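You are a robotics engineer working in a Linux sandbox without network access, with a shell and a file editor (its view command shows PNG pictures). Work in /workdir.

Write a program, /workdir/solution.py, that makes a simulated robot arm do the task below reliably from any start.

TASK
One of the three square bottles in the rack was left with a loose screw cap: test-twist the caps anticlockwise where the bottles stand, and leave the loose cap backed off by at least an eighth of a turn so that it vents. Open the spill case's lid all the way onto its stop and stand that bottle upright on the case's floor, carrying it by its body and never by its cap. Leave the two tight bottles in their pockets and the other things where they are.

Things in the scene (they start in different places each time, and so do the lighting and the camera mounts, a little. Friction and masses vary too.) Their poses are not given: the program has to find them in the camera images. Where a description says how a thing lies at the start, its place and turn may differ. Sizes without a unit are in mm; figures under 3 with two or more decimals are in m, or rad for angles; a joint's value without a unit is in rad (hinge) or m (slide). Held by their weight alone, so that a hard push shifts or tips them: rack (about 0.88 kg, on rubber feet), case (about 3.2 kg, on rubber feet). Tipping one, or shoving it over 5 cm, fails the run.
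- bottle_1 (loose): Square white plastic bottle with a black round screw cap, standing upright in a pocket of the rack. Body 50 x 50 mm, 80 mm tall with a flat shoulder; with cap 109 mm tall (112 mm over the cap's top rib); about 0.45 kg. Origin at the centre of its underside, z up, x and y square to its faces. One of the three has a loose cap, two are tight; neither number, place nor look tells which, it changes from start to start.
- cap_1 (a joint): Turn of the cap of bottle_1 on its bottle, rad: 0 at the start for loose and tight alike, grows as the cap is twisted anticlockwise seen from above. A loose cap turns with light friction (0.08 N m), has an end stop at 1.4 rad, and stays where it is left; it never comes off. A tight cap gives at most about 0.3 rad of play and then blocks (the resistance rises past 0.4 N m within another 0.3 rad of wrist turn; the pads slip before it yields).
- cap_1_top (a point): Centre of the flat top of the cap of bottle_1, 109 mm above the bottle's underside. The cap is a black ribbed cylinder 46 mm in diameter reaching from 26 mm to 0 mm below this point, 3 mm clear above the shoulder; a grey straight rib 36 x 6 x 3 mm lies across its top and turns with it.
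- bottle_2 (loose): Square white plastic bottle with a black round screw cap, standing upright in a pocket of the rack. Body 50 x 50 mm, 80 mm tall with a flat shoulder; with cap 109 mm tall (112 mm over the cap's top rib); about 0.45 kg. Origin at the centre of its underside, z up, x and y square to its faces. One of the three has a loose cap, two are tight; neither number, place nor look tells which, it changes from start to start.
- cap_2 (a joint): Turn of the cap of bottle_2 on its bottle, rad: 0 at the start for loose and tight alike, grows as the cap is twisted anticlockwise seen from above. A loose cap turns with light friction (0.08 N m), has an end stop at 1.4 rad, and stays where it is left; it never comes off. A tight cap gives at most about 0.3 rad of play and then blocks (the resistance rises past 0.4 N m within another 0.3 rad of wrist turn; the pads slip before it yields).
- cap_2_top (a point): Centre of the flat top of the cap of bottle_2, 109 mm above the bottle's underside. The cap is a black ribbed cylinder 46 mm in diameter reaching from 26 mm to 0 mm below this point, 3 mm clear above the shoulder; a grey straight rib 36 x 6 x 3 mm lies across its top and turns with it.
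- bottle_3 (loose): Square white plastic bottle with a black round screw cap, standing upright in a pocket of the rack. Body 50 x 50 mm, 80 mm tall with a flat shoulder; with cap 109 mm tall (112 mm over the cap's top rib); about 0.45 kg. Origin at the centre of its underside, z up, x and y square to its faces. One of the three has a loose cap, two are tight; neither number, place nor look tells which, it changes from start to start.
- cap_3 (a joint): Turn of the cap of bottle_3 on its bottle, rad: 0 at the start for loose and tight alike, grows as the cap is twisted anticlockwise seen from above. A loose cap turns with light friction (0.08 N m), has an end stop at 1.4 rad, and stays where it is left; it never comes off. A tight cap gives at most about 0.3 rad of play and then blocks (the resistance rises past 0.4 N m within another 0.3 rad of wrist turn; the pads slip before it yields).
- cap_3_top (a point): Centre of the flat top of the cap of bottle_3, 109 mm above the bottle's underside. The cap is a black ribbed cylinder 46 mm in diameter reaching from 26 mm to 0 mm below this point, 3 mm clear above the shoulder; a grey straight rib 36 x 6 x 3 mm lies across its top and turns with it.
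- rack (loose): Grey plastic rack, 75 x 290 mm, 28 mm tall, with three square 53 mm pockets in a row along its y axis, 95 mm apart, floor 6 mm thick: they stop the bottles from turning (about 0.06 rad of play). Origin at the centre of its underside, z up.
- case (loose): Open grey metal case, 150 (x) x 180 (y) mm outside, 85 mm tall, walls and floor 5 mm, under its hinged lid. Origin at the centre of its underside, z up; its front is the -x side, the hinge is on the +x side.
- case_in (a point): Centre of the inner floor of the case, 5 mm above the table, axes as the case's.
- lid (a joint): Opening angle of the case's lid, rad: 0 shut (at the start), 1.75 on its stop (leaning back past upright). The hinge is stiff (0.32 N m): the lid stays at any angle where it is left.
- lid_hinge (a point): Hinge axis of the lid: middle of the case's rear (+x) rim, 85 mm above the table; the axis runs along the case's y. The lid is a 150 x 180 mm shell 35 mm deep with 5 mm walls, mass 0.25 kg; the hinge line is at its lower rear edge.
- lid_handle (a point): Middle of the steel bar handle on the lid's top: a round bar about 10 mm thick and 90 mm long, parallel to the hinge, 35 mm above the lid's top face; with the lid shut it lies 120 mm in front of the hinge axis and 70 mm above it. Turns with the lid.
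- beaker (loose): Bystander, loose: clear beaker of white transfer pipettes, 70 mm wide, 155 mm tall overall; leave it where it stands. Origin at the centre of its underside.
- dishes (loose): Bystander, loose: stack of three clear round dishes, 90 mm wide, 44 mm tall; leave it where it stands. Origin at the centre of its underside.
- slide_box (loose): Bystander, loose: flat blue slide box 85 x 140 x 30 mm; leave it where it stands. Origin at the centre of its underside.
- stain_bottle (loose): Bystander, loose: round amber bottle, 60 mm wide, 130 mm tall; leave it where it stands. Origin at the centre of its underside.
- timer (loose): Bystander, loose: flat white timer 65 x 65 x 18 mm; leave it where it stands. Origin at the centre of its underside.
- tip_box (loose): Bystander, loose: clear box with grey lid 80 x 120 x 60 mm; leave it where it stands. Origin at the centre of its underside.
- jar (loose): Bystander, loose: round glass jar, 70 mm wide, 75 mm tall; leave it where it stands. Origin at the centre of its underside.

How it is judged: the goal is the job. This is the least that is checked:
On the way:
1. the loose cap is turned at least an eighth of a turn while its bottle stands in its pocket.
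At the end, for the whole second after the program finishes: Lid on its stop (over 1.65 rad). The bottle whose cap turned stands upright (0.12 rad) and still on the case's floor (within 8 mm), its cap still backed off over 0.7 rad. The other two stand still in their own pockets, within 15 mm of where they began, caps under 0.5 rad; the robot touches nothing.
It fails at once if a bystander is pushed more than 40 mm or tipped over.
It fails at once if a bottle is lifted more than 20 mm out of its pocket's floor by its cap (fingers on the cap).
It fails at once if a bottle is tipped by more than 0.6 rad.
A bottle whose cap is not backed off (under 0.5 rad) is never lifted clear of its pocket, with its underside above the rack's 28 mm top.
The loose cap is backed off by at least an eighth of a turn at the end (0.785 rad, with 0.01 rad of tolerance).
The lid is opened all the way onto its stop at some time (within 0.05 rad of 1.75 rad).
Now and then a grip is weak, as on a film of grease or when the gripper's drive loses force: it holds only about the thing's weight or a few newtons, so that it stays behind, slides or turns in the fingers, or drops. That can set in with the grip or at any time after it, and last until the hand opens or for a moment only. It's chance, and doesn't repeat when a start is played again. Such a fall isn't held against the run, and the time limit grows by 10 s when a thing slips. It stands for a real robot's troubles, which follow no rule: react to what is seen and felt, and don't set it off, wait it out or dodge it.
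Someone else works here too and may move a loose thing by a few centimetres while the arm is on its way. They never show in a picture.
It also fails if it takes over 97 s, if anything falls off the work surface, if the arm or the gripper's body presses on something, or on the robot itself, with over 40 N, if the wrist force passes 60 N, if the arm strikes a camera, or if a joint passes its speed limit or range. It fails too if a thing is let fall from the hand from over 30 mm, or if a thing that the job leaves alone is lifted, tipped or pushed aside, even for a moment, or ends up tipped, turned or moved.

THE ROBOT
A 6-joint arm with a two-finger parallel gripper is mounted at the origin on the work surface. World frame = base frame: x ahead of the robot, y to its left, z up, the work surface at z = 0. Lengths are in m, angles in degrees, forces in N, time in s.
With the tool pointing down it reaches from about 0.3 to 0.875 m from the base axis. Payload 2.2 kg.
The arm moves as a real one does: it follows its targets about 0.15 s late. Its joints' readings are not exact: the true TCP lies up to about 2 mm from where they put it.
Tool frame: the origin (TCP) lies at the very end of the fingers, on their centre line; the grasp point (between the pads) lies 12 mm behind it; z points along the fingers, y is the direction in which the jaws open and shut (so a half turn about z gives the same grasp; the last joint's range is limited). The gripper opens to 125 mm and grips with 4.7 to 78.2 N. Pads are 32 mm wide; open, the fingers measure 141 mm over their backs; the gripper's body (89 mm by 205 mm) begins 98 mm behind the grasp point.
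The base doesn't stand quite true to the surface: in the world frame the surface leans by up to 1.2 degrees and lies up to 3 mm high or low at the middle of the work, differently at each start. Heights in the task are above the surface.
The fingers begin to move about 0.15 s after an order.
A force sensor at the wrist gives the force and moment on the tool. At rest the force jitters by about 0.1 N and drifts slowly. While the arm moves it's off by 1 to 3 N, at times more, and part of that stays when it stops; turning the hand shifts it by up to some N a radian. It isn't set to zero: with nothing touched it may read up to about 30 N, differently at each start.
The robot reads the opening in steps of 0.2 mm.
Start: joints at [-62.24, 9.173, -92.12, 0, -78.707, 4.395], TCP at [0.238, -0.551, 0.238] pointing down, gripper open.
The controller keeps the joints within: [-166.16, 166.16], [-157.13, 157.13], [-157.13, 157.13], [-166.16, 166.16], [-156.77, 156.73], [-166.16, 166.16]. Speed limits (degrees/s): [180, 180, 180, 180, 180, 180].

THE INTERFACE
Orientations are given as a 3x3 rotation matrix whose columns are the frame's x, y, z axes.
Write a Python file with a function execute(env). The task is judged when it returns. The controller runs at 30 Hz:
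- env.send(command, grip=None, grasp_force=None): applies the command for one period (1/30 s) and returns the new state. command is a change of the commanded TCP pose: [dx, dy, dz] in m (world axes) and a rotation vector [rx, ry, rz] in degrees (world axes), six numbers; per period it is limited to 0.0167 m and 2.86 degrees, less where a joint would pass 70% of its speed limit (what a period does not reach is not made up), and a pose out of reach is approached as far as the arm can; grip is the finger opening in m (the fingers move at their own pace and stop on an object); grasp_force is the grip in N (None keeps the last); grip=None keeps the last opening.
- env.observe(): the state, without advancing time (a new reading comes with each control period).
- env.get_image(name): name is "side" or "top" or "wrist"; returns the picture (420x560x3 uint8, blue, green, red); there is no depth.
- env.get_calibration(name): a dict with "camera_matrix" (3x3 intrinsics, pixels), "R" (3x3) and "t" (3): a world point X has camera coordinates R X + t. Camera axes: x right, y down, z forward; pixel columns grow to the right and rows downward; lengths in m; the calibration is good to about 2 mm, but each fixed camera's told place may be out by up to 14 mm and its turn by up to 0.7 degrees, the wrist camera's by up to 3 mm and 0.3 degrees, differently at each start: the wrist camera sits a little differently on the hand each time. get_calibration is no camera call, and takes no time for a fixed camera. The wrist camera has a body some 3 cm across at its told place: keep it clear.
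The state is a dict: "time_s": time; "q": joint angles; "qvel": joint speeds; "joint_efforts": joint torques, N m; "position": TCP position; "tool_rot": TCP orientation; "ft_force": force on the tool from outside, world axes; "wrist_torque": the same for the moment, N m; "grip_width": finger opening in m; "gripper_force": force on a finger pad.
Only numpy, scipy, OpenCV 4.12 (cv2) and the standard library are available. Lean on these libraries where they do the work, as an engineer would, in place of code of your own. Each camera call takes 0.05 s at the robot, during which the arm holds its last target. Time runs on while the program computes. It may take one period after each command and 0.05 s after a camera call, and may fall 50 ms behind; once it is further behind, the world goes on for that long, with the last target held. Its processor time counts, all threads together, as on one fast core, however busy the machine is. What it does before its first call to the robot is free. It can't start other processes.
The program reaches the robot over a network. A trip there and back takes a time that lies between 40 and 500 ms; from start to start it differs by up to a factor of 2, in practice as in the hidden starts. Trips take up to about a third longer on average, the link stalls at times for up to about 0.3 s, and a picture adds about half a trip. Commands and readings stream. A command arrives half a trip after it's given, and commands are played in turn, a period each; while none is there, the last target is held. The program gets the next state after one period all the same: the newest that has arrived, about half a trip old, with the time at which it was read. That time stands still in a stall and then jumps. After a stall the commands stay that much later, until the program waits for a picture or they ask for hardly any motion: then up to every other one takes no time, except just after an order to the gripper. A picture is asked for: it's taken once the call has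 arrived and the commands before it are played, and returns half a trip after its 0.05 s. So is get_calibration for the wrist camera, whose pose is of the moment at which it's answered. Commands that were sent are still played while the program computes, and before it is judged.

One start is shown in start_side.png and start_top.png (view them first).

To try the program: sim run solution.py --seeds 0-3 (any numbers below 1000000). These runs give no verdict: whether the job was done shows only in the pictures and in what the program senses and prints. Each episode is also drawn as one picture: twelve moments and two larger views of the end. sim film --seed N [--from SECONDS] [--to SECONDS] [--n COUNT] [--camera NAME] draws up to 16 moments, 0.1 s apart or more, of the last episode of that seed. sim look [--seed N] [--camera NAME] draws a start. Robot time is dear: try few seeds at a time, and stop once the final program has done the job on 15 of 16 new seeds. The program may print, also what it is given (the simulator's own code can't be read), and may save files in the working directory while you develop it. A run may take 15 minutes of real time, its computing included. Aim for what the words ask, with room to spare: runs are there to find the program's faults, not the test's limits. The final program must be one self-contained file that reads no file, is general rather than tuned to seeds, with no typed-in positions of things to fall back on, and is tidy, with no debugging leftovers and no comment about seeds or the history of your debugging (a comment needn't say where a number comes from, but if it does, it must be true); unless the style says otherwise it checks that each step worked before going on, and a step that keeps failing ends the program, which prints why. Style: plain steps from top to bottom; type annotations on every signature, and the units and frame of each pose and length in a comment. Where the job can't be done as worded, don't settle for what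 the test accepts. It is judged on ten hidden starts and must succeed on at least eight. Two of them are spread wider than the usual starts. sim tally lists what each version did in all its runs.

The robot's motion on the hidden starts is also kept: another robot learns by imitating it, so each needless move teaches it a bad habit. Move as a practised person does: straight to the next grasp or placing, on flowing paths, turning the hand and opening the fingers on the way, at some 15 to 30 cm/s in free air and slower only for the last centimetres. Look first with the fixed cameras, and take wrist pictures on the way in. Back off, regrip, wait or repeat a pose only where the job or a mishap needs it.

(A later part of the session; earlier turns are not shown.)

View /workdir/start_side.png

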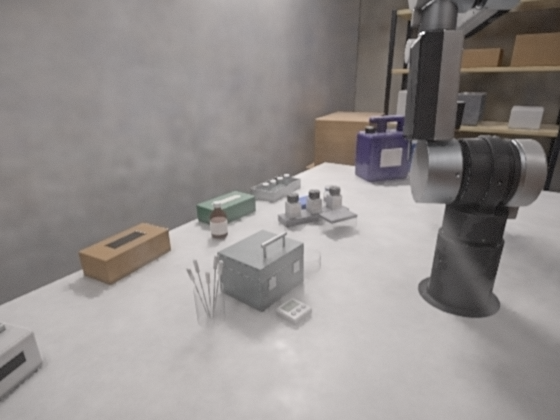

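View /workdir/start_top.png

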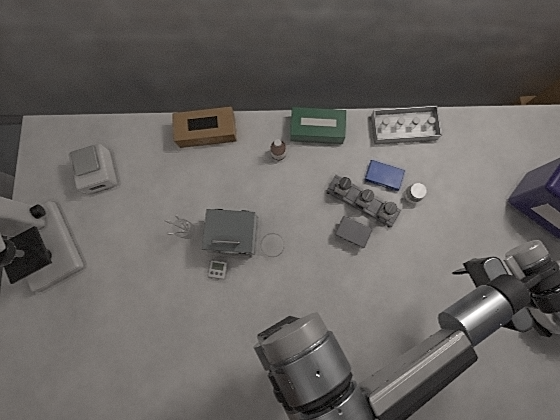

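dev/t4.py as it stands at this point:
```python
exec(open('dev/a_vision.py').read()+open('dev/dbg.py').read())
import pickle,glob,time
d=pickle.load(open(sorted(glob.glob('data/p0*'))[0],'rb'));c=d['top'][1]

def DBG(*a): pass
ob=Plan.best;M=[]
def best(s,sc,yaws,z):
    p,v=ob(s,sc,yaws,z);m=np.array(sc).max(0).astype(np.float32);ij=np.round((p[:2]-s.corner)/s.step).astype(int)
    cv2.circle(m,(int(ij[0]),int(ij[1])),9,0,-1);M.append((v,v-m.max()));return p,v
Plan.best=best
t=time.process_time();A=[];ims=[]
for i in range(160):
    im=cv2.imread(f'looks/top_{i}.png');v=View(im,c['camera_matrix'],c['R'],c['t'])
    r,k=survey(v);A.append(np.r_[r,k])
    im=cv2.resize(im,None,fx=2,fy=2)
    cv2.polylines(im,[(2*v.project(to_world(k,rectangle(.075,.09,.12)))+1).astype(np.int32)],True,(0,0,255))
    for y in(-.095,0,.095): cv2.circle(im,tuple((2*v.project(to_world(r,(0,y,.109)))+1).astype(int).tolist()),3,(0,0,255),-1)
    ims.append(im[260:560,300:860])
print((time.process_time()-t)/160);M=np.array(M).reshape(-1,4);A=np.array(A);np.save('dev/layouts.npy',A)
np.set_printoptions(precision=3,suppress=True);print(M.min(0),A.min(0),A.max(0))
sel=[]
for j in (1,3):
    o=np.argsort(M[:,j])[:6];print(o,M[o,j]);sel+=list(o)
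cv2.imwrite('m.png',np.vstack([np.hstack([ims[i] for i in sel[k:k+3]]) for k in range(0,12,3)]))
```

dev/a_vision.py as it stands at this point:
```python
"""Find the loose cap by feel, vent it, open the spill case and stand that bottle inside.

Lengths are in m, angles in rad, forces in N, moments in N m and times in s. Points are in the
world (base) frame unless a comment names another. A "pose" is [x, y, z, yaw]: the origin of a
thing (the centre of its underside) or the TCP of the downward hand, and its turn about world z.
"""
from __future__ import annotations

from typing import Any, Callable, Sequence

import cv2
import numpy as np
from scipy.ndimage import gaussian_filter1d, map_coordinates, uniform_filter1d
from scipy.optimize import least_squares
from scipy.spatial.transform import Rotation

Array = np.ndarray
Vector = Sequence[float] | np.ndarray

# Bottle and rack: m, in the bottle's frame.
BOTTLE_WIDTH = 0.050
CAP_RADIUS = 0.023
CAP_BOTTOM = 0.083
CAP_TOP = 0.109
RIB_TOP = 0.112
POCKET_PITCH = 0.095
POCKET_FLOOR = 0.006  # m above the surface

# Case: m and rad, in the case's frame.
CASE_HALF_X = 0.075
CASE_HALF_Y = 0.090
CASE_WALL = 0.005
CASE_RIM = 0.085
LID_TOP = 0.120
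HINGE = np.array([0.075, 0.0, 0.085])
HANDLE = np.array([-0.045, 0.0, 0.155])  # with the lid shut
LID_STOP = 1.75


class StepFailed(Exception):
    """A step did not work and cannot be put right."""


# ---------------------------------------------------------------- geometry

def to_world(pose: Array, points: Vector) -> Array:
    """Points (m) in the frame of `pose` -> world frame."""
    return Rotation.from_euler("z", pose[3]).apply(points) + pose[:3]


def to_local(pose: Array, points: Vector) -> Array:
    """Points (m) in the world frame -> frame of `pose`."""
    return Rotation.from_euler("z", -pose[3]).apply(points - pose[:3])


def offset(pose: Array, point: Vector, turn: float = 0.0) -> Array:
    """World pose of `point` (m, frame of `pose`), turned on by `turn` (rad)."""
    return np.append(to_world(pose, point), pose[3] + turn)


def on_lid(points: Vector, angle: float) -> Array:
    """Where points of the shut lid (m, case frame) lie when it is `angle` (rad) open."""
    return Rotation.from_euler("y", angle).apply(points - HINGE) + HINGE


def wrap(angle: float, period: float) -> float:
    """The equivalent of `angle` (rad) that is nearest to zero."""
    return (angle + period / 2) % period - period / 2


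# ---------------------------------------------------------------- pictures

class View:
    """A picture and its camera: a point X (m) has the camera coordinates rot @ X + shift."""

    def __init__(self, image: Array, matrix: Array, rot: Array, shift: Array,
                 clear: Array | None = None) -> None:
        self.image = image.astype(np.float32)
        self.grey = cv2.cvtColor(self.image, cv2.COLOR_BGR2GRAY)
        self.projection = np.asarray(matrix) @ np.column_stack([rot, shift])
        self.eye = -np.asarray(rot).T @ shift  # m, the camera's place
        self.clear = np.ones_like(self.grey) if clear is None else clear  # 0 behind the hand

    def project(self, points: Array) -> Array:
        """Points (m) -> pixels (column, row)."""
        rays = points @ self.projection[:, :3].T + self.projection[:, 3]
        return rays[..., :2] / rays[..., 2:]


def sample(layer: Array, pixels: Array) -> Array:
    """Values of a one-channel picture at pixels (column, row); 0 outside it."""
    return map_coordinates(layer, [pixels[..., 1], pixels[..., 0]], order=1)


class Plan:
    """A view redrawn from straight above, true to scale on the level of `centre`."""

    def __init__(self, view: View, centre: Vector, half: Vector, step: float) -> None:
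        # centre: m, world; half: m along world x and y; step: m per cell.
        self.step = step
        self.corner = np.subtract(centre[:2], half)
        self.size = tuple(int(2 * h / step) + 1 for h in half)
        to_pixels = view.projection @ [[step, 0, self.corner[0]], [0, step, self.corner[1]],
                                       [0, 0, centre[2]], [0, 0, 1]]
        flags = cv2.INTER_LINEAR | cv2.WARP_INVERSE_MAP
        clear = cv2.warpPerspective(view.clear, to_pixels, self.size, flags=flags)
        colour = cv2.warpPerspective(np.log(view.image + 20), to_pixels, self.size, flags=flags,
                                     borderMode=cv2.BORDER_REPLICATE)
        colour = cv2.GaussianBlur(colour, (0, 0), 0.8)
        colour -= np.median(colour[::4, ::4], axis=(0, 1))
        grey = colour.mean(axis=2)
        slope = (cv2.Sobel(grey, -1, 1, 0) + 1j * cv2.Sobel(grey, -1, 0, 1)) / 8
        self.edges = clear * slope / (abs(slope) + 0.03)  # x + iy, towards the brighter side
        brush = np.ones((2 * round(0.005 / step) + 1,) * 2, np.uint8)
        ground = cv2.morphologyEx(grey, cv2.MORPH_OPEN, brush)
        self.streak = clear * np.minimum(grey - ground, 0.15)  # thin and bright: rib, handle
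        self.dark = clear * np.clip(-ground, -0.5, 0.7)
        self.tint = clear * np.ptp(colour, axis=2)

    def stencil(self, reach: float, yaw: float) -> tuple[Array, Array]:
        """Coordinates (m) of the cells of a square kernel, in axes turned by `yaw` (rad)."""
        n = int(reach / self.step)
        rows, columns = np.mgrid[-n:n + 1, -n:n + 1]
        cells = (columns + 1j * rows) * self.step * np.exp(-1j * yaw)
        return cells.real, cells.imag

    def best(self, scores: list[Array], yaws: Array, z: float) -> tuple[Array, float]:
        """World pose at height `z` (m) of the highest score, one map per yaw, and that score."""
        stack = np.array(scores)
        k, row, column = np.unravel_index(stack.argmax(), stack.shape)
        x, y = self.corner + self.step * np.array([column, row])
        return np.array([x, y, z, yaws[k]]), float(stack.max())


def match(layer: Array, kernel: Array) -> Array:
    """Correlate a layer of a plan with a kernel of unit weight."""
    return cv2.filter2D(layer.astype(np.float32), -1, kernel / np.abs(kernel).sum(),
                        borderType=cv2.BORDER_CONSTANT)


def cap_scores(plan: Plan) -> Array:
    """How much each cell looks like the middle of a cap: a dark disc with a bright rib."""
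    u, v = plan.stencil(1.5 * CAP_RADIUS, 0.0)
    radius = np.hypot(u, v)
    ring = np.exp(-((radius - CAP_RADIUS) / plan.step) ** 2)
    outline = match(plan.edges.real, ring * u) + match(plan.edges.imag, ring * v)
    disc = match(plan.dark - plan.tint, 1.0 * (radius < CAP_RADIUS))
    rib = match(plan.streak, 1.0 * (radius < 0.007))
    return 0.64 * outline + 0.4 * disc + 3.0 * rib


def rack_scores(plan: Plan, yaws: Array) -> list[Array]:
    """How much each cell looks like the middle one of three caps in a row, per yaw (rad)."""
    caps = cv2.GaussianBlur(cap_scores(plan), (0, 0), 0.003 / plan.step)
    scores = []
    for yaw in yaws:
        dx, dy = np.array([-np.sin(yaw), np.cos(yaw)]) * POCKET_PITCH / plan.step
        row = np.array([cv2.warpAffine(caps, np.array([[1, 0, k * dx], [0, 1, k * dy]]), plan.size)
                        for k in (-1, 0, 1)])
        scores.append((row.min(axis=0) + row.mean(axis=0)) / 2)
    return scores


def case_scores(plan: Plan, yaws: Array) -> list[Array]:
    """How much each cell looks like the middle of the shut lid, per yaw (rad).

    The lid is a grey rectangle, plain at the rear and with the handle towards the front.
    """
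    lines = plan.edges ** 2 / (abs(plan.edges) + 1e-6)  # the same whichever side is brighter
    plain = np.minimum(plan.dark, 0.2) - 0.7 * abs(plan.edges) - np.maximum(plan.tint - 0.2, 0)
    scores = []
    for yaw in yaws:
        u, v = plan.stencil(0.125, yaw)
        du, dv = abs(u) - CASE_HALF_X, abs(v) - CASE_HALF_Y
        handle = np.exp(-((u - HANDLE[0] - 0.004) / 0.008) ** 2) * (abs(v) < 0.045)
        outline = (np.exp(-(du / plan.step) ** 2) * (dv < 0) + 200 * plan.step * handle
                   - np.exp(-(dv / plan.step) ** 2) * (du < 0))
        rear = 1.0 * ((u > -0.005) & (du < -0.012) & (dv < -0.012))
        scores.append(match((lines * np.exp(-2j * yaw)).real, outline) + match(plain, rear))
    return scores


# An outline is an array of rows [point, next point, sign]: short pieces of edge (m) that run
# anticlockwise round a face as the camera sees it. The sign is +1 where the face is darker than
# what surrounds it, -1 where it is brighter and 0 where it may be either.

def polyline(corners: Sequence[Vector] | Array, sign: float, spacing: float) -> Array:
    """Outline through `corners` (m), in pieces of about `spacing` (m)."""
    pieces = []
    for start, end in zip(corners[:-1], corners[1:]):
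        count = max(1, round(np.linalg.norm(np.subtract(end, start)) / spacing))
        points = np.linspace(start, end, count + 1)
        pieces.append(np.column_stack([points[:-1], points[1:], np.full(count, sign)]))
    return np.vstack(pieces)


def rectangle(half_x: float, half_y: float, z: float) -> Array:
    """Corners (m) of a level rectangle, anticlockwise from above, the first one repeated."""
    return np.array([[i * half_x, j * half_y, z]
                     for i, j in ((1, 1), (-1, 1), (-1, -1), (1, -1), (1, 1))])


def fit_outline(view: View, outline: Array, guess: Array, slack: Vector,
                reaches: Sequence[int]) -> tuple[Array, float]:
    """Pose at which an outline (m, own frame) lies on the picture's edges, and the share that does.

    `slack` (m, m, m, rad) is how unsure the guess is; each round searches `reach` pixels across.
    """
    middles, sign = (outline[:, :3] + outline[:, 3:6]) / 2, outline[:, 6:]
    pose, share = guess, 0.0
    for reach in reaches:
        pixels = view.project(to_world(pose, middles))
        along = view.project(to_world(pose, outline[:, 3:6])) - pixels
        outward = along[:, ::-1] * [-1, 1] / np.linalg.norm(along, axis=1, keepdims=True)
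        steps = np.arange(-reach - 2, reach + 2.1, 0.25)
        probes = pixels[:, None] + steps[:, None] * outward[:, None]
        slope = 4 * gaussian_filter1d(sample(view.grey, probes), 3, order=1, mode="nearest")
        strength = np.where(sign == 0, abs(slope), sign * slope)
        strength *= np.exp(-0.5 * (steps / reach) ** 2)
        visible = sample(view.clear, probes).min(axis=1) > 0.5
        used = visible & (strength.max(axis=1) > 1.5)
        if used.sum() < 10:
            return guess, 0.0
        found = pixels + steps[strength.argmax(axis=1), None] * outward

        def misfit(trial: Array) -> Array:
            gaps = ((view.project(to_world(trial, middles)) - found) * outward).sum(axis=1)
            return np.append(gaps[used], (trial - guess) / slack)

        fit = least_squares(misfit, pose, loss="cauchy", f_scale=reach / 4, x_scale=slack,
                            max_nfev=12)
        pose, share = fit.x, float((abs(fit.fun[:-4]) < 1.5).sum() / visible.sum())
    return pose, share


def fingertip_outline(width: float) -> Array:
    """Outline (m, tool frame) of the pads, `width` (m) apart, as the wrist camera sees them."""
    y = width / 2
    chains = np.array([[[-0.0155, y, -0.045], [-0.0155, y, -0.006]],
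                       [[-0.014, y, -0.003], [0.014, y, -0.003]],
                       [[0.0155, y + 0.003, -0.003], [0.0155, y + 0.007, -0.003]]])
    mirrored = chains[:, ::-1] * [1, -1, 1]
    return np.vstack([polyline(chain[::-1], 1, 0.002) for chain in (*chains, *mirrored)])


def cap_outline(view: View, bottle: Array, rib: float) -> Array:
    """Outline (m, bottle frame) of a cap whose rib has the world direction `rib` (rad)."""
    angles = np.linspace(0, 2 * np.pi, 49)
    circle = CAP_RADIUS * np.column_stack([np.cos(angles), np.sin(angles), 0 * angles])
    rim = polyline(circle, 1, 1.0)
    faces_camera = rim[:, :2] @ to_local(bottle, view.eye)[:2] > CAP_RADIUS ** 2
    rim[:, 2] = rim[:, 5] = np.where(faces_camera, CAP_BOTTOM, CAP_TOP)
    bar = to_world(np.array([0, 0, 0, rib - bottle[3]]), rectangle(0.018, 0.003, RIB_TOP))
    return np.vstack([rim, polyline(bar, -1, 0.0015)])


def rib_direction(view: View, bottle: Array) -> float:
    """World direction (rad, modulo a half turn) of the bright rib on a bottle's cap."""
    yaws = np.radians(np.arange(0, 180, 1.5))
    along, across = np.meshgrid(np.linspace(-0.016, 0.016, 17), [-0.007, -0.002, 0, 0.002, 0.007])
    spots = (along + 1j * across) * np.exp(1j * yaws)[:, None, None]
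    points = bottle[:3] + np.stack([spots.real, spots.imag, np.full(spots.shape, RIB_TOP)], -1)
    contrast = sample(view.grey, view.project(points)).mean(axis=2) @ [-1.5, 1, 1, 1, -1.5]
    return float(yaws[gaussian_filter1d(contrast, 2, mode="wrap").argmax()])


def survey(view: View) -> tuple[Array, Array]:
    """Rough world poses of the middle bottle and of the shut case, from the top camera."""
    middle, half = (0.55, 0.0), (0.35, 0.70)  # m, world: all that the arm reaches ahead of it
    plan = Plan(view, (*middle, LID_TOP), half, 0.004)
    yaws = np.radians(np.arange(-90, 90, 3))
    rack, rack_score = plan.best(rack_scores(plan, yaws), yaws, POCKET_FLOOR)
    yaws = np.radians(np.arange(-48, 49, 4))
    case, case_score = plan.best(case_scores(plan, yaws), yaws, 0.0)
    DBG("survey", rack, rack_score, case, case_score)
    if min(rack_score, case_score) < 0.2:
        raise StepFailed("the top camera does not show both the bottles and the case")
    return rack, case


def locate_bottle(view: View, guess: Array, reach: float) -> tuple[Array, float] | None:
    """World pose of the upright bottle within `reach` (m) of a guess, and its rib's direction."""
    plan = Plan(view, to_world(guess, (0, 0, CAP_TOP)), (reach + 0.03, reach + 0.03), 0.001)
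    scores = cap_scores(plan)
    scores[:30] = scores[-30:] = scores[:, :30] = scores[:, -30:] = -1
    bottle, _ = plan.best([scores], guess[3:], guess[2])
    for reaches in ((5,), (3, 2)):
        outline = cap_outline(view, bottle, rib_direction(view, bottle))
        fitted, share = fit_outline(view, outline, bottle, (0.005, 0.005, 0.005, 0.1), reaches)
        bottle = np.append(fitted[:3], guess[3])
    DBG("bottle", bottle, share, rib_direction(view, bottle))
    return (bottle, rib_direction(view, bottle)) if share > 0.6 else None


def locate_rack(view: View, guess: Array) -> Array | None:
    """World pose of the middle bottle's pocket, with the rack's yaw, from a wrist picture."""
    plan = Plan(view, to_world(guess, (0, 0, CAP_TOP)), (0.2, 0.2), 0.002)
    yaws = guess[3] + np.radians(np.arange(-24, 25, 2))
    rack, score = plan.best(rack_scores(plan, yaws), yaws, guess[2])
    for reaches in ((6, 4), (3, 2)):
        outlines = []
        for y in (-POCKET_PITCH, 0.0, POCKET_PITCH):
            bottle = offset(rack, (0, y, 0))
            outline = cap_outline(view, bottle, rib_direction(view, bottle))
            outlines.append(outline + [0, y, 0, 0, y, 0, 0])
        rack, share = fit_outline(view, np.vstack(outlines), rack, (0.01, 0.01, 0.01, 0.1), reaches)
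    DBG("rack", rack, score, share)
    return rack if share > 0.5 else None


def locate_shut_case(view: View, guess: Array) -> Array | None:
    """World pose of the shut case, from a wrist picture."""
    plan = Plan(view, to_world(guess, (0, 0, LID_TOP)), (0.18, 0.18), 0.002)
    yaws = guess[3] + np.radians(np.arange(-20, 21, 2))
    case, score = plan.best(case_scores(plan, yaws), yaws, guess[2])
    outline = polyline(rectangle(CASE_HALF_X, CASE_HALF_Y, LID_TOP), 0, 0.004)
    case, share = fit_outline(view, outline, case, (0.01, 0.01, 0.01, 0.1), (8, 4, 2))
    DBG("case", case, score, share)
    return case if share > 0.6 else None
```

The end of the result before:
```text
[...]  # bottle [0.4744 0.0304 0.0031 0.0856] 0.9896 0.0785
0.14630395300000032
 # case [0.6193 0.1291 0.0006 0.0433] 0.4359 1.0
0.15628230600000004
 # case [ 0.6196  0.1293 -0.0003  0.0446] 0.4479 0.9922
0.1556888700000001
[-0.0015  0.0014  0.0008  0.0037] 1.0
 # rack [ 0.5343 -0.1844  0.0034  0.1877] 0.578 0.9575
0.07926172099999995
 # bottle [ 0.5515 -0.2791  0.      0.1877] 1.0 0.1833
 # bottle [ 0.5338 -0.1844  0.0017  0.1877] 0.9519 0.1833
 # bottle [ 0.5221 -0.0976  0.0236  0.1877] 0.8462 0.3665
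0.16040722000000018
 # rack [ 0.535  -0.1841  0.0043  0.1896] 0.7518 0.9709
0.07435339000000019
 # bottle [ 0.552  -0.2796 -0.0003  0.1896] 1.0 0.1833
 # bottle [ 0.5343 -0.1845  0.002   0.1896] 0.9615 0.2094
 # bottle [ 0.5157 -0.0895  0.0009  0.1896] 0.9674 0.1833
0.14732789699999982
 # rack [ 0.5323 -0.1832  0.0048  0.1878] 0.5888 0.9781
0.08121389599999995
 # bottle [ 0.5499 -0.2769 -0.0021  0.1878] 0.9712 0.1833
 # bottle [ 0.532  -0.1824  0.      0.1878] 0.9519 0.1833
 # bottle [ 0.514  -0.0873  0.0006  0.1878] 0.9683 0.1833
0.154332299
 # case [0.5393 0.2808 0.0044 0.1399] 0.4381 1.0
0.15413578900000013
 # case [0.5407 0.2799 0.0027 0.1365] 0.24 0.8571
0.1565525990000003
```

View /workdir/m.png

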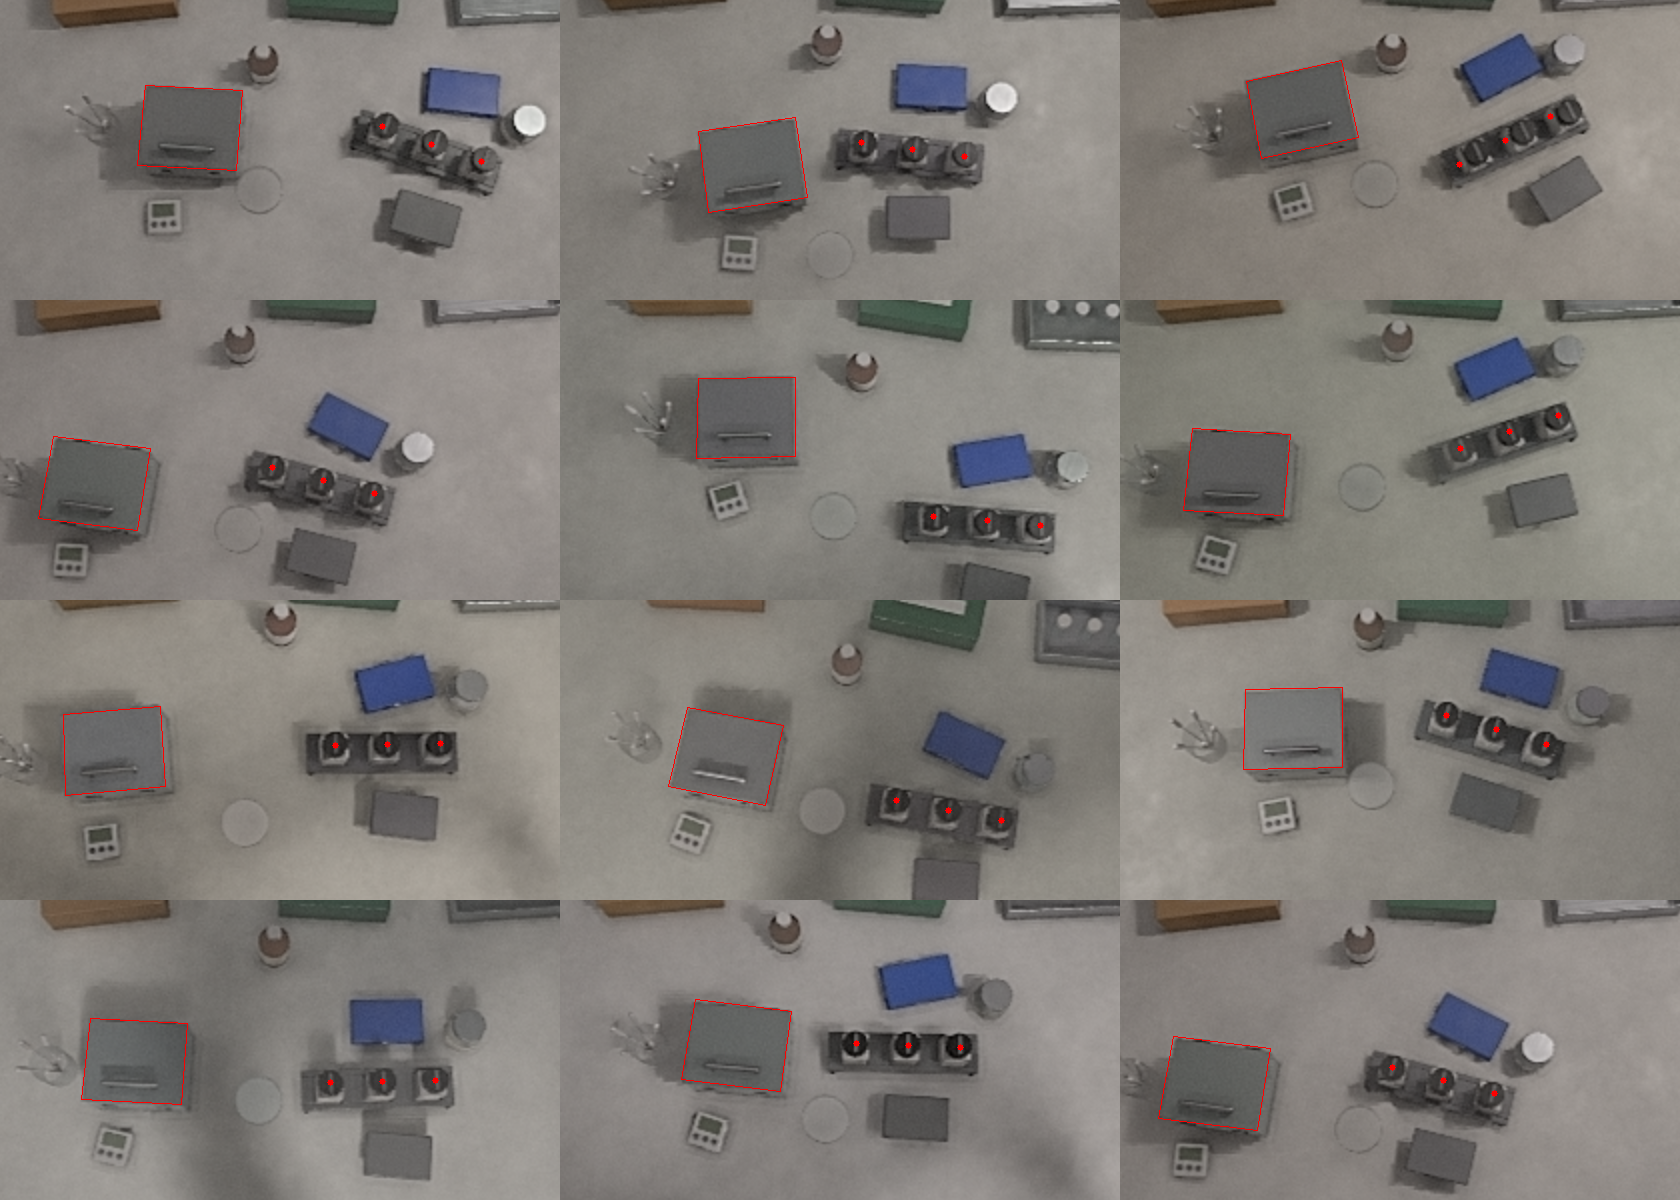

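```bash
cd /workdir; sed -i 's/0.64 \* outline + 0.4 \* disc + 3.0 \* rib/0.7 * outline + 0.3 * disc + 3.0 * rib/' dev/a_vision.py; python3 dev/t4.py; cat > dev/t5.py <<'E'
exec(open('dev/a_vision.py').read())
A=np.load('dev/layouts.npy');np.set_printoptions(precision=3,suppress=True)
r=np.array([np.hypot(*to_world(a[4:],on_lid(HANDLE,1.75))[:2]) for a in A]);o=np.argsort(-r)[:6];print(o,r[o])
lid=on_lid(np.array([[x,y,z] for x in np.linspace(-.075,.075,16) for y in np.linspace(-.09,.09,10) for z in(.085,.12)]),1.75)
for i,a in enumerate(A):
    c=[]
    for t in (0,1.57,-1.57):
        h=offset(a[:4],(0,.095,.042),t);p=to_local(h,to_world(a[4:],lid))
        c.append(min(np.linalg.norm(np.maximum(abs(p-m)-s,0),axis=1).min() for m,s in (([0,0,.21],[.045,.103,.1]),([.07,0,.206],[.02,.02,.02]))))
    if c[0]<.025: print(i,np.array(c),to_local(a[4:],h[:3]),a[3])
print('behind',[(i,to_local(a[4:],to_world(a[:4],(0,.095,0)))[:2]) for i,a in enumerate(A) if to_local(a[4:],to_world(a[:4],(0,.095,0)))[0]>.14])
print('yaw',np.argsort(A[:,3])[[0,1,2,-2,-1]],'near',np.argsort(np.hypot(A[:,0],A[:,1]))[:3])
E
python3 dev/t5.py
```

```text
0.37014714153750006
[0.689 0.002 0.377 0.083] [ 0.4   -0.332  0.006 -0.89   0.44   0.08   0.    -0.279] [ 0.628 -0.044  0.006  0.628  0.652  0.376  0.     0.209]
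[ 53  16 110  84 102 143] [0.002 0.055 0.058 0.064 0.08  0.092]
[101  58  96  35 104 102] [0.083 0.111 0.125 0.14  0.144 0.163]
[ 14 131 118  70 150  60] [0.834 0.826 0.822 0.819 0.819 0.817]
27 [0.    0.034 0.038] [ 0.057 -0.182  0.048] -0.10471975511965978
52 [0. 0. 0.] [ 0.147 -0.141  0.048] -0.4188790204786391
61 [0. 0. 0.] [ 0.16  -0.12   0.048] -0.10471975511965978
86 [0.02  0.044 0.061] [ 0.118 -0.221  0.048] 0.3665191429188092
91 [0.007 0.045 0.056] [ 0.037 -0.191  0.048] 0.20943951023931956
98 [0.015 0.011 0.011] [ 0.048 -0.171  0.048] 0.05235987755982989
100 [0.02  0.05  0.078] [ 0.014 -0.197  0.048] -0.20943951023931956
behind [(10, array([ 0.146, -0.266])), (12, array([ 0.166, -0.449])), (17, array([ 0.151, -0.271])), (52, array([ 0.147, -0.141])), (54, array([ 0.171, -0.426])), (61, array([ 0.16, -0.12])), (67, array([ 0.214, -0.472])), (72, array([ 0.247, -0.478])), (108, array([ 0.192, -0.357])), (114, array([ 0.203, -0.405])), (141, array([ 0.167, -0.297]))]
yaw [ 89  11  79 129 132] near [145  58  90]
```

```bash
cd /workdir; python3 - <<'E'
s=open('dev/a_vision.py').read()
s=s.replace("(0.005, 0.005, 0.005, 0.1), reaches)","(0.005, 0.005, 0.0001, 0.1), reaches)")
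s=s.replace("0.7 * outline + 0.3 * disc","0.7 * outline + 0.25 * disc")
open('dev/a_vision.py','w').write(s)
E
cat > dev/b_arm.py <<'E'


# ---------------------------------------------------------------- the arm

# A hand pose is a pose with a fifth number, the lean (rad): the hand tips about the jaws' axis,
# its top away from the camera's side. At yaw 0 the camera is ahead and the jaws lie along y.
# A leg of a path is (hand pose, speed in m/s).
Leg = tuple[Array, float]

PERIOD = 1 / 30
FAST = 0.28  # m/s, in free air
NEAR = 0.12  # m/s, close to things
TURN_RATE = 1.35  # rad/s


def hand_at(pose: Array, point: Vector, turn: float = 0.0, lean: float = 0.0) -> Array:
    """Hand pose with the TCP at `point` (m, frame of `pose`), turned and leaning (rad)."""
    return np.append(offset(pose, point, turn), lean)


def attitude(hand: Array) -> Rotation:
    """World orientation of the tool frame at a hand pose."""
    return Rotation.from_euler("ZYX", [hand[3], -hand[4], np.pi])


class Arm:
    """Smooth paths, the gripper and the wrist camera."""

    def __init__(self, env: Any) -> None:
        self.env = env
        image = env.get_image("wrist")
        told = env.get_calibration("wrist")
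        self.state = env.observe()
        self.adopt_reading()
        # The fingers in the picture correct the told mount (tool frame -> camera, m).
        self.matrix = np.asarray(told["camera_matrix"])
        rot = told["R"] @ self.state["tool_rot"]
        shift = told["R"] @ self.state["position"] + told["t"]
        error, share = fit_outline(View(image, self.matrix, rot, shift),
                                   fingertip_outline(self.width), np.zeros(4),
                                   (0.003, 0.003, 0.003, 0.005), (12, 5, 2))
        DBG("mount", error, share)
        if share < 0.8:
            error = np.zeros(4)
        self.mount_rot = rot @ Rotation.from_euler("z", error[3]).as_matrix()
        self.mount_shift = shift + rot @ error[:3]

    @property
    def width(self) -> float:
        """Finger opening, m."""
        return float(self.state["grip_width"])

    @property
    def force(self) -> Array:
        """Force on the tool: N, world axes, with the sensor's unknown offset."""
        return np.asarray(self.state["ft_force"])

    def adopt_reading(self) -> None:
        """Take the measured pose of the resting hand as the commanded one."""
        self.turn = Rotation.from_matrix(self.state["tool_rot"])
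        yaw, pitch, _ = self.turn.as_euler("ZYX")
        self.hand = np.append(self.state["position"], [yaw, -pitch])

    def step(self, hand: Array, grip: float | None = None, force: float | None = None) -> None:
        """Command a hand pose for one period, and perhaps an opening (m) and a grip (N)."""
        turn = attitude(hand)
        change = np.append(hand[:3] - self.hand[:3],
                           (turn * self.turn.inv()).as_rotvec(degrees=True))
        self.state = self.env.send(change, grip=grip, grasp_force=force)
        self.hand, self.turn = hand, turn

    def move(self, legs: Sequence[Leg], grip: float | None = None, turn_rate: float = TURN_RATE,
             until: Callable[[], bool] | None = None) -> bool:
        """Flow along the legs with rounded corners. True if `until` stopped the hand."""
        hands, times = [self.hand], [0.0]
        for hand, speed in legs:
            change = hand - hands[-1]
            times.append(times[-1] + max(np.linalg.norm(change[:3]) / speed,
                                         np.linalg.norm(change[3:]) / turn_rate, 1e-3))
            hands.append(hand)
        clock = np.arange(-4 * PERIOD, times[-1] + 6 * PERIOD, PERIOD)
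        path = np.column_stack([np.interp(clock, times, axis) for axis in np.transpose(hands)])
        path = np.pad(path, ((5, 5), (0, 0)), mode="edge")
        for hand in uniform_filter1d(uniform_filter1d(path, 7, axis=0), 5, axis=0)[5:-5]:
            self.step(hand, grip)
            grip = None
            if until is not None and until():
                return True
        return False

    def wait(self, seconds: float, until: Callable[[], bool] | None = None) -> bool:
        """Hold still for at most `seconds`. True if `until` ended the wait."""
        for _ in range(round(seconds / PERIOD)):
            self.step(self.hand)
            if until is not None and until():
                return True
        return False

    def arrived(self) -> bool:
        """Whether the readings have caught up with the commanded position."""
        return bool(np.linalg.norm(self.state["position"] - self.hand[:3]) < 0.0012)

    def close(self, width: float, force: float) -> None:
        """Close towards `width` (m) until the pads press with `force` (N) or meet nothing."""
        self.step(self.hand, width, force)
        self.wait(2.0, lambda: self.state["gripper_force"] > 0.7 * force
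                  or self.width < width + 0.0005)
        self.wait(0.1)

    def open(self, width: float) -> None:
        """Open to `width` (m), and wait until the pads have let go."""
        halfway = min((self.width + width) / 2, width - 0.001)
        self.step(self.hand, width)
        if not self.wait(2.5, lambda: self.width > halfway):
            raise StepFailed("the fingers do not open")

    def look(self) -> View:
        """A wrist picture from the resting hand, in the world frame."""
        self.wait(0.13)
        image = self.env.get_image("wrist")
        self.state = self.env.observe()
        in_hand = View(image, self.matrix, self.mount_rot, self.mount_shift)
        clear = in_hand.clear
        clear[338:] = 0  # the gripper's body fills these rows
        finger = np.array([[x, self.width / 2 + y, z] for x in (-0.017, 0.018)
                           for y in (-0.001, 0.010) for z in (0.001, -0.110)])  # m, tool frame
        for side in (finger, finger * [1, -1, 1]):
            cv2.fillConvexPoly(clear, cv2.convexHull(in_hand.project(side).astype(np.int32)), 0)
        rot = self.mount_rot @ self.state["tool_rot"].T
        return View(image, self.matrix, rot, self.mount_shift - rot @ self.state["position"], clear)

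    def reach_down(self, legs: Sequence[Leg], grip: float | None = None) -> bool:
        """Lower the open fingers round a thing. If they bump, go back up and return False."""
        start, free = self.hand, self.force[2]
        if self.move(legs, grip, until=lambda: self.force[2] - free > 9.0):
            self.move([(start, NEAR)])
            return False
        return True
E
cat > dev/c_task.py <<'E'


# ---------------------------------------------------------------- the job

TRIES = 4
HOVER = CAP_TOP + 0.028  # m, TCP over a bottle's underside while it passes or looks
JAWS_WIDE = 0.072  # m, opening round a cap or a bottle
VENT_TURN = 1.2  # rad, aimed at: short of the loose cap's end stop
VENT_LEAST = 1.0  # rad, to be seen: an eighth of a turn, the pocket's play and a margin
BODY_GRASP = 0.042  # m, TCP over the underside of a carried bottle
SPOT = np.array([-0.015, -0.015, CASE_WALL])  # m, case frame: the hand stays clear of the lid


def pocket(rack: Array, slot: int) -> Array:
    """World pose of a bottle in pocket -1, 0 or 1 along the rack's y."""
    return offset(rack, (0, slot * POCKET_PITCH, 0))


def sight_bottle(arm: Arm, rack: Array, slot: int) -> tuple[Array, Array, float]:
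    """Look down at a pocket. World poses of rack and bottle, and the rib's direction (rad)."""
    view = arm.look()
    for _ in range(TRIES):
        found = locate_bottle(view, pocket(rack, slot), 0.008)
        if found is not None:
            return rack, *found
        print("The bottle is not where it was: looking at the whole rack.")
        arm.move([(hand_at(rack, (-0.02, 0, 0.26)), FAST)])
        view = arm.look()
        moved = locate_rack(view, rack)
        rack = rack if moved is None else moved
    raise StepFailed("the wrist camera does not find the bottle in the rack")


def twist(arm: Arm, bottle: Array, angle: float) -> str:
    """Grip a cap, twist it by `angle` (rad) and let go: "blocked", "free" or "missed"."""
    if not arm.reach_down([(hand_at(bottle, (0, 0, CAP_TOP + 0.020)), NEAR),
                           (hand_at(bottle, (0, 0, CAP_TOP - 0.019)), NEAR)]):
        return "missed"
    arm.close(0.030, 12.0)
    outcome = "missed"
    DBG("cap grip", arm.state["time_s"], arm.width, arm.state["gripper_force"])
    if abs(arm.width - 2 * CAP_RADIUS) < 0.003:
        moments = [arm.state["wrist_torque"][2]]

        def blocked() -> bool:
            moments.append(arm.state["wrist_torque"][2])
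            return moments[0] - max(moments[-3:]) > 0.22

        turned = arm.hand + [0, 0, 0, angle, 0]
        stopped = arm.move([(turned, NEAR)], turn_rate=0.8, until=blocked)
        outcome = "blocked" if stopped else "free"
        arm.wait(0.1)
    arm.open(JAWS_WIDE)
    return outcome


def vent_loose_cap(arm: Arm, rack: Array) -> tuple[Array, int, float]:
    arm.move([(hand_at(rack, (-0.015, -0.065, 0.155)), FAST)], grip=JAWS_WIDE)
    view = arm.look()
    arm.adopt_reading()
    rack = locate_rack(view, rack)
    for slot in (-1, 0, 1):
        if slot == -1:
            bottle, rib = locate_bottle(view, pocket(rack, slot), 0.008)
        else:
            up = arm.hand.copy()
            up[2] = rack[2] + HOVER
            arm.move([(up, NEAR), (hand_at(pocket(rack, slot), (0, 0, HOVER)), FAST)])
            rack, bottle, rib = sight_bottle(arm, rack, slot)
        outcome = twist(arm, bottle, VENT_TURN)
        DBG(outcome, arm.state["time_s"])
        if outcome == "free":
            found = locate_bottle(arm.look(), bottle, 0.008)
            DBG("turned", found[1] - rib)
            return rack, slot, found[1]


def handle_grasp(case: Array, angle: float, above: float = -0.017) -> Array:
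    return hand_at(case, on_lid(HANDLE, angle) + [0, 0, above], np.pi / 2)


def open_lid(arm: Arm, case: Array) -> Array:
    up = arm.hand.copy()
    up[2] = 0.18
    arm.move([(up, 0.2), (hand_at(case, HANDLE + [0, -0.01, 0.055], np.pi / 2), FAST)])
    case = locate_shut_case(arm.look(), case)
    arm.reach_down([(handle_grasp(case, 0, 0.02), NEAR), (handle_grasp(case, 0), NEAR)], grip=0.036)
    arm.close(0.0, 12.0)
    DBG("handle", arm.state["time_s"], arm.width)
    arm.move([(handle_grasp(case, a), 0.13 if a < 1.6 else 0.03) for a in np.linspace(0.05, 1.75, 35)])
    arm.wait(0.5)
    DBG("nominal", arm.state["time_s"], arm.width)
    f0 = arm.force
    arm.move([(handle_grasp(case, 1.80), 0.005)], until=lambda: np.linalg.norm(arm.force - f0) > 8)
    arm.open(0.026)
    return case


def execute(env: Any) -> None:
    told = env.get_calibration("top")
    rack, case = survey(View(env.get_image("top"), told["camera_matrix"], told["R"], told["t"]))
    arm = Arm(env)
    rack, slot, rib = vent_loose_cap(arm, rack)
    case = open_lid(arm, case)
    up = handle_grasp(case, LID_STOP, 0.075)
    over = hand_at(pocket(rack, slot), (0, 0, HOVER))
    mid = (up + over) / 2
    mid[2] = up[2]
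    arm.move([(up, 0.15)])
    arm.move([(mid, FAST), (over, FAST)], grip=JAWS_WIDE)
    rack, bottle, rib = sight_bottle(arm, rack, slot)
    arm.reach_down([(hand_at(bottle, (0, 0, HOVER - 0.01)), NEAR), (hand_at(bottle, (0, 0, BODY_GRASP)), NEAR)])
    arm.close(0.0478, 40.0)
    DBG("body", arm.state["time_s"], arm.width, arm.state["gripper_force"])
    arm.move([(hand_at(bottle, (0, 0, BODY_GRASP + 0.025)), 0.07), (hand_at(bottle, (0, 0, BODY_GRASP + 0.14)), 0.2),
              (hand_at(case, SPOT + [0, 0, BODY_GRASP + 0.14]), 0.25)])
    arm.look()
    env.get_image("top"); env.get_image("side"); env.get_calibration("side")
    arm.move([(hand_at(case, SPOT + [0, 0, BODY_GRASP + 0.01]), 0.15)])
    arm.wait(0.3)
    f0 = arm.force[2]
    arm.move([(hand_at(case, SPOT + [0, 0, BODY_GRASP - 0.008]), 0.008)], until=lambda: arm.force[2] - f0 > 3)
    DBG("down", arm.state["time_s"], arm.state["position"][2] - case[2] - SPOT[2] - BODY_GRASP)
    arm.open(JAWS_WIDE)
    arm.move([(hand_at(case, SPOT + [0, 0, HOVER]), 0.15)])
    locate_bottle(arm.look(), offset(case, SPOT), 0.01)
E
cat > dev/go.sh <<'E'
cd /workdir; cat dev/a_vision.py dev/b_arm.py dev/c_task.py dev/dbg.py dev/rec.py > dev/run.py; sim run dev/run.py --seeds $1
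E
cat > dev/plot.py <<'E'
import pickle,sys,numpy as np,cv2
from scipy.spatial.transform import Rotation as Ro
d=pickle.load(open(sys.argv[1],'rb'));S=[l[3] for l in d['log']]
t=np.array([s['time_s'] for s in S]);t0,t1=(float(sys.argv[2]),float(sys.argv[3])) if len(sys.argv)>2 else (0,t[-1])
m=(t>=t0)&(t<=t1);W=1700
def panel(Y,name):
    Y=np.array(Y).reshape(len(t),-1)[m];im=np.full((230,W,3),255,np.uint8);lo,hi=Y.min(),Y.max()+1e-9
    for k in np.arange(np.ceil(t0),t1):
        x=int(60+(k-t0)/(t1-t0)*(W-70));cv2.line(im,(x,0),(x,230),(225,225,225));cv2.putText(im,'%d'%k,(x,228),0,.4,(0,0,0))
    for v in np.linspace(lo,hi,6):
        y=int(210-(v-lo)/(hi-lo)*200);cv2.line(im,(60,y),(W,y),(225,225,225));cv2.putText(im,'%.3g'%v,(0,y+4),0,.4,(0,0,0))
    for y,c in zip(Y.T,[(0,0,255),(0,150,0),(255,0,0)]):
        cv2.polylines(im,[np.c_[60+(t[m]-t0)/(t1-t0)*(W-70),210-(y-lo)/(hi-lo)*200].astype(np.int32)],False,c)
    cv2.putText(im,name,(70,20),0,.6,(0,0,0));return im
g=lambda k:np.array([s[k] for s in S])
cv2.imwrite('m2.png',np.vstack([panel(g('ft_force')-S[0]['ft_force'],'F'),panel(g('wrist_torque')[:,2]-S[0]['wrist_torque'][2],'Tz'),panel(np.c_[g('grip_width')*1000,g('gripper_force')],'grip'),panel(g('position')[:,2],'z')]))
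ims=[cv2.putText(p[1].copy(),'%.1f'%p[2]['time_s'],(5,410),0,.7,(0,255,255),2) for p in d['pics'][2:] if t0<=p[2]['time_s']<=t1+1][:12]
while len(ims)%3 or not ims: ims.append(np.zeros((420,560,3),np.uint8))
cv2.imwrite('m.png',np.vstack([np.hstack(ims[i:i+3]) for i in range(0,len(ims),3)]))
E
bash dev/go.sh 2; python3 dev/plot.py $(ls -t data/r_* | head -1)
```

View /workdir/m.png

View /workdir/m2.png

```text
seed 2: ran (4.44 s, 0.38 s of it while the program computed)
  peaks (forces smoothed over 0.04 s; joint_speed as a share of its limit): {'wrist_N': 2.03, 'joint_speed': 0.16}
  printed:
     # survey [ 0.544  -0.184   0.006   0.2094] 1.156 [0.556  0.284  0.     0.1396] 0.6469
     # mount [-0.0016  0.0014  0.0009  0.0038] 1.0
     # rack [ 0.5369 -0.1889  0.0106  0.1788] 0.4345 0.3857
    ll last):
      File "/workdir/dev/run.py", line 602, in execute
        try: _execute(r)
             ~~~~~~~~^^^
      File "/workdir/dev/run.py", line 560, in execute
        rack, slot, rib = vent_loose_cap(arm, rack)
                          ~~~~~~~~~~~~~~^^^^^^^^^^^
      File "/workdir/dev/run.py", line 521, in vent_loose_cap
        bottle, rib = locate_bottle(view, pocket(rack, slot), 0.008)
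                                          ~~~~~~^^^^^^^^^^^^
      File "/workdir/dev/run.py", line 473, in pocket
        return offset(rack, (0, slot * POCKET_PITCH, 0))
      File "/workdir/dev/run.py", line 58, in offset
        return np.append(to_world(pose, point), pose[3] + turn)
                         ~~~~~~~~^^^^^^^^^^^^^
      File "/workdir/dev/run.py", line 48, in to_world
        return Rotation.from_euler("z", pose[3]).apply(points) + pose[:3]
                                        ~~~~^^^
    TypeError: 'NoneType' object is not subscriptable
    
    LOG /workdir/data/r_218018825.pkl
seed 2 drawn, picture: /workdir/pics/film_5_2.png
1 run
```

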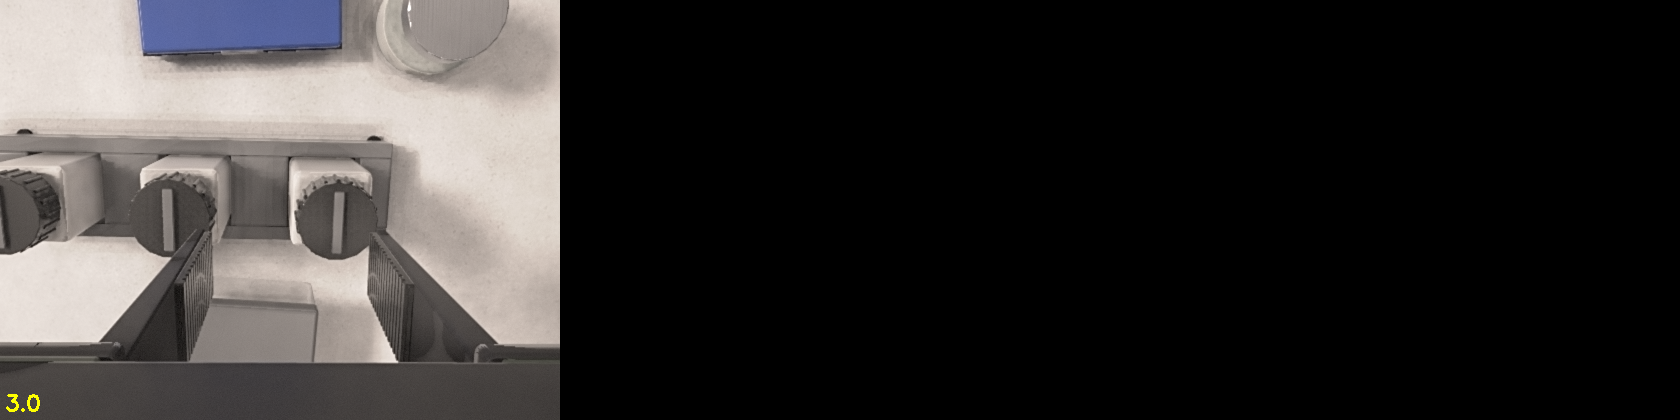

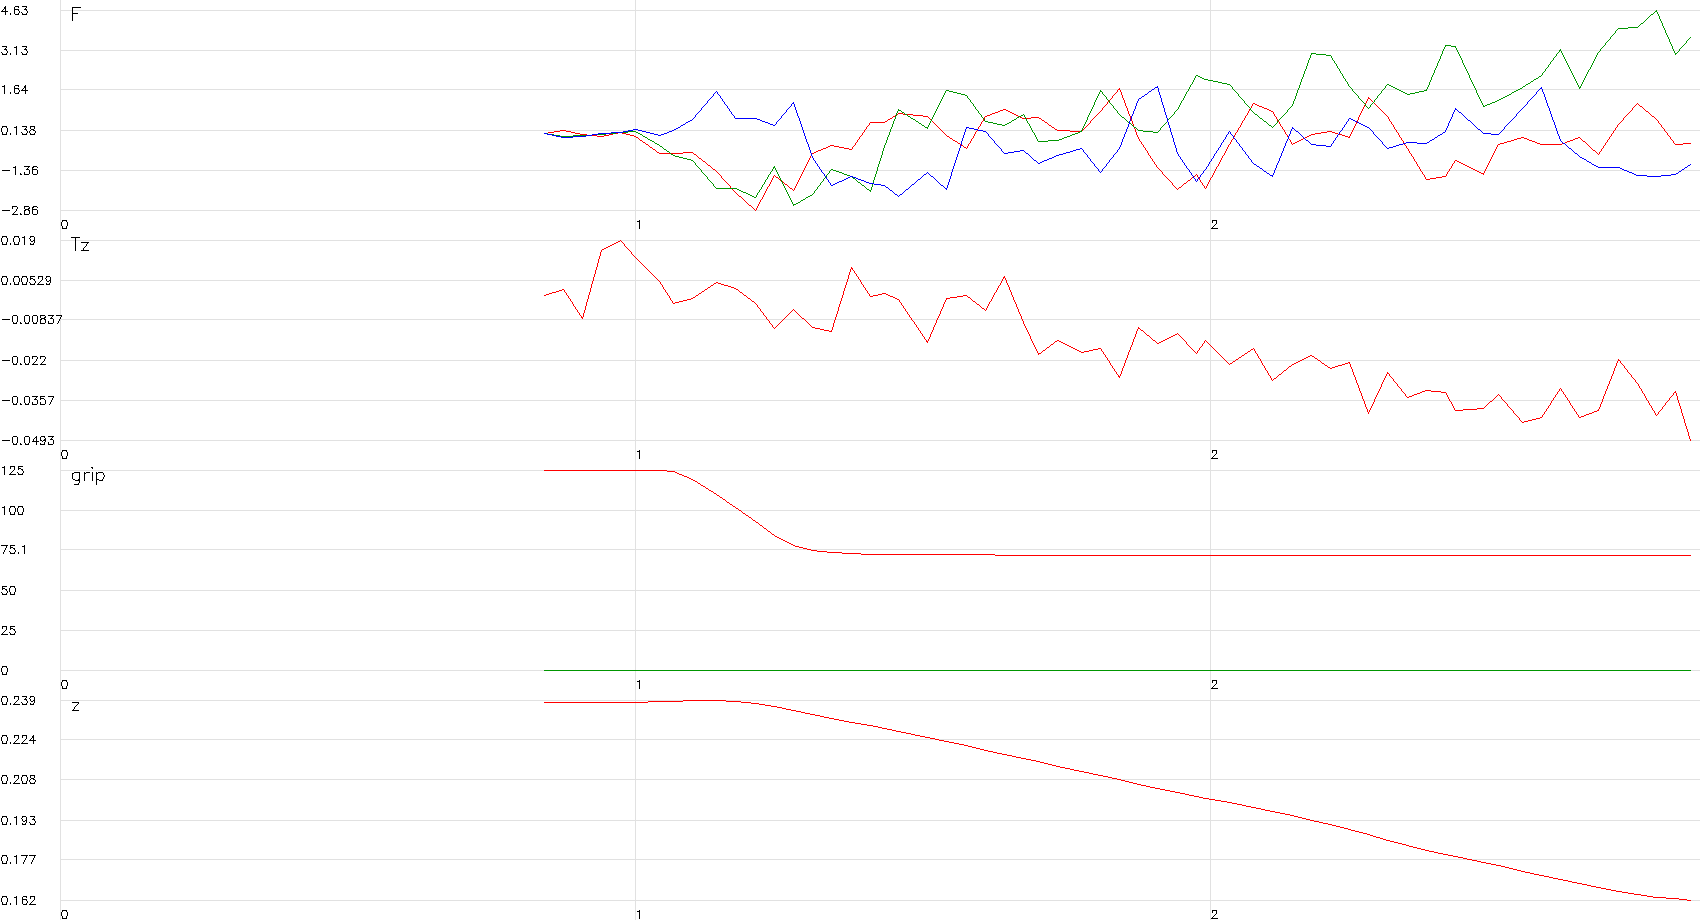

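```bash
cd /workdir; python3 - <<'E'
s=open('dev/a_vision.py').read()
s=s.replace("def rack_scores(plan: Plan, yaws: Array) -> list[Array]:","def rack_scores(plan: Plan, yaws: Array, all_in_view: bool) -> list[Array]:")
s=s.replace("        scores.append((row.min(axis=0) + row.mean(axis=0)) / 2)","        mean = row.mean(axis=0)\n        scores.append((row.min(axis=0) + mean) / 2 if all_in_view else mean)")
s=s.replace("rack_scores(plan, yaws), yaws, POCKET","rack_scores(plan, yaws, all_in_view=True), yaws, POCKET")
s=s.replace("rack_scores(plan, yaws), yaws, guess","rack_scores(plan, yaws, all_in_view=False), yaws, guess")
s=s.replace("((6, 4), (3, 2))","((8,), (5,), (3, 2))")
open('dev/a_vision.py','w').write(s)
E
sed -i 's/(-0.015, -0.065, 0.155)/(-0.02, -0.055, 0.165)/' dev/c_task.py
cat > dev/replay.py <<'E'
import pickle,glob,time,sys
def load(f):
    d=pickle.load(open(f,'rb'));W=[p for p in d['pics'] if p[0]=='wrist']
    class E:
        k=-1
        def get_image(s,n): s.k+=1;return W[s.k][1]
        def get_calibration(s,n): return d['cal'][n][0][0]
        def observe(s): return W[s.k][2] if s.k else d['cal']['wrist'][0][1]
        def send(s,*a,**k): return s.observe()
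    arm=Arm(E());V=[]
    for p in W[1:]:
        v=arm.look();v.state=p[2];v.n=p[3];V.append(v)
    return d,V
E
cat > dev/t6.py <<'E'
exec(''.join(open('dev/%s.py'%n).read() for n in('a_vision','b_arm','c_task','dbg','replay')))
d,V=load('data/r_218018825.pkl');v=V[0]
print(v.state['position'],v.state['qvel'],v.state['time_s'],np.array([.2378,-.5512,.2385])+sum(l[0][:3] for l in d['log']),d['log'][-1][3]['time_s'])
locate_rack(v,np.array([.544,-.184,.006,.21]))
E
python3 dev/t6.py
```

```text
 # mount [-0.0016  0.0014  0.0009  0.0038] 1.0
[ 0.5411 -0.2518  0.1615] [-0.0436  0.3552  0.4229 -0.0908  0.1438 -0.8728] 3.0333 [ 0.5418 -0.2518  0.1612] 2.8333
 # rack [ 0.5349 -0.1843  0.0044  0.1936] 0.5753 0.8578
```

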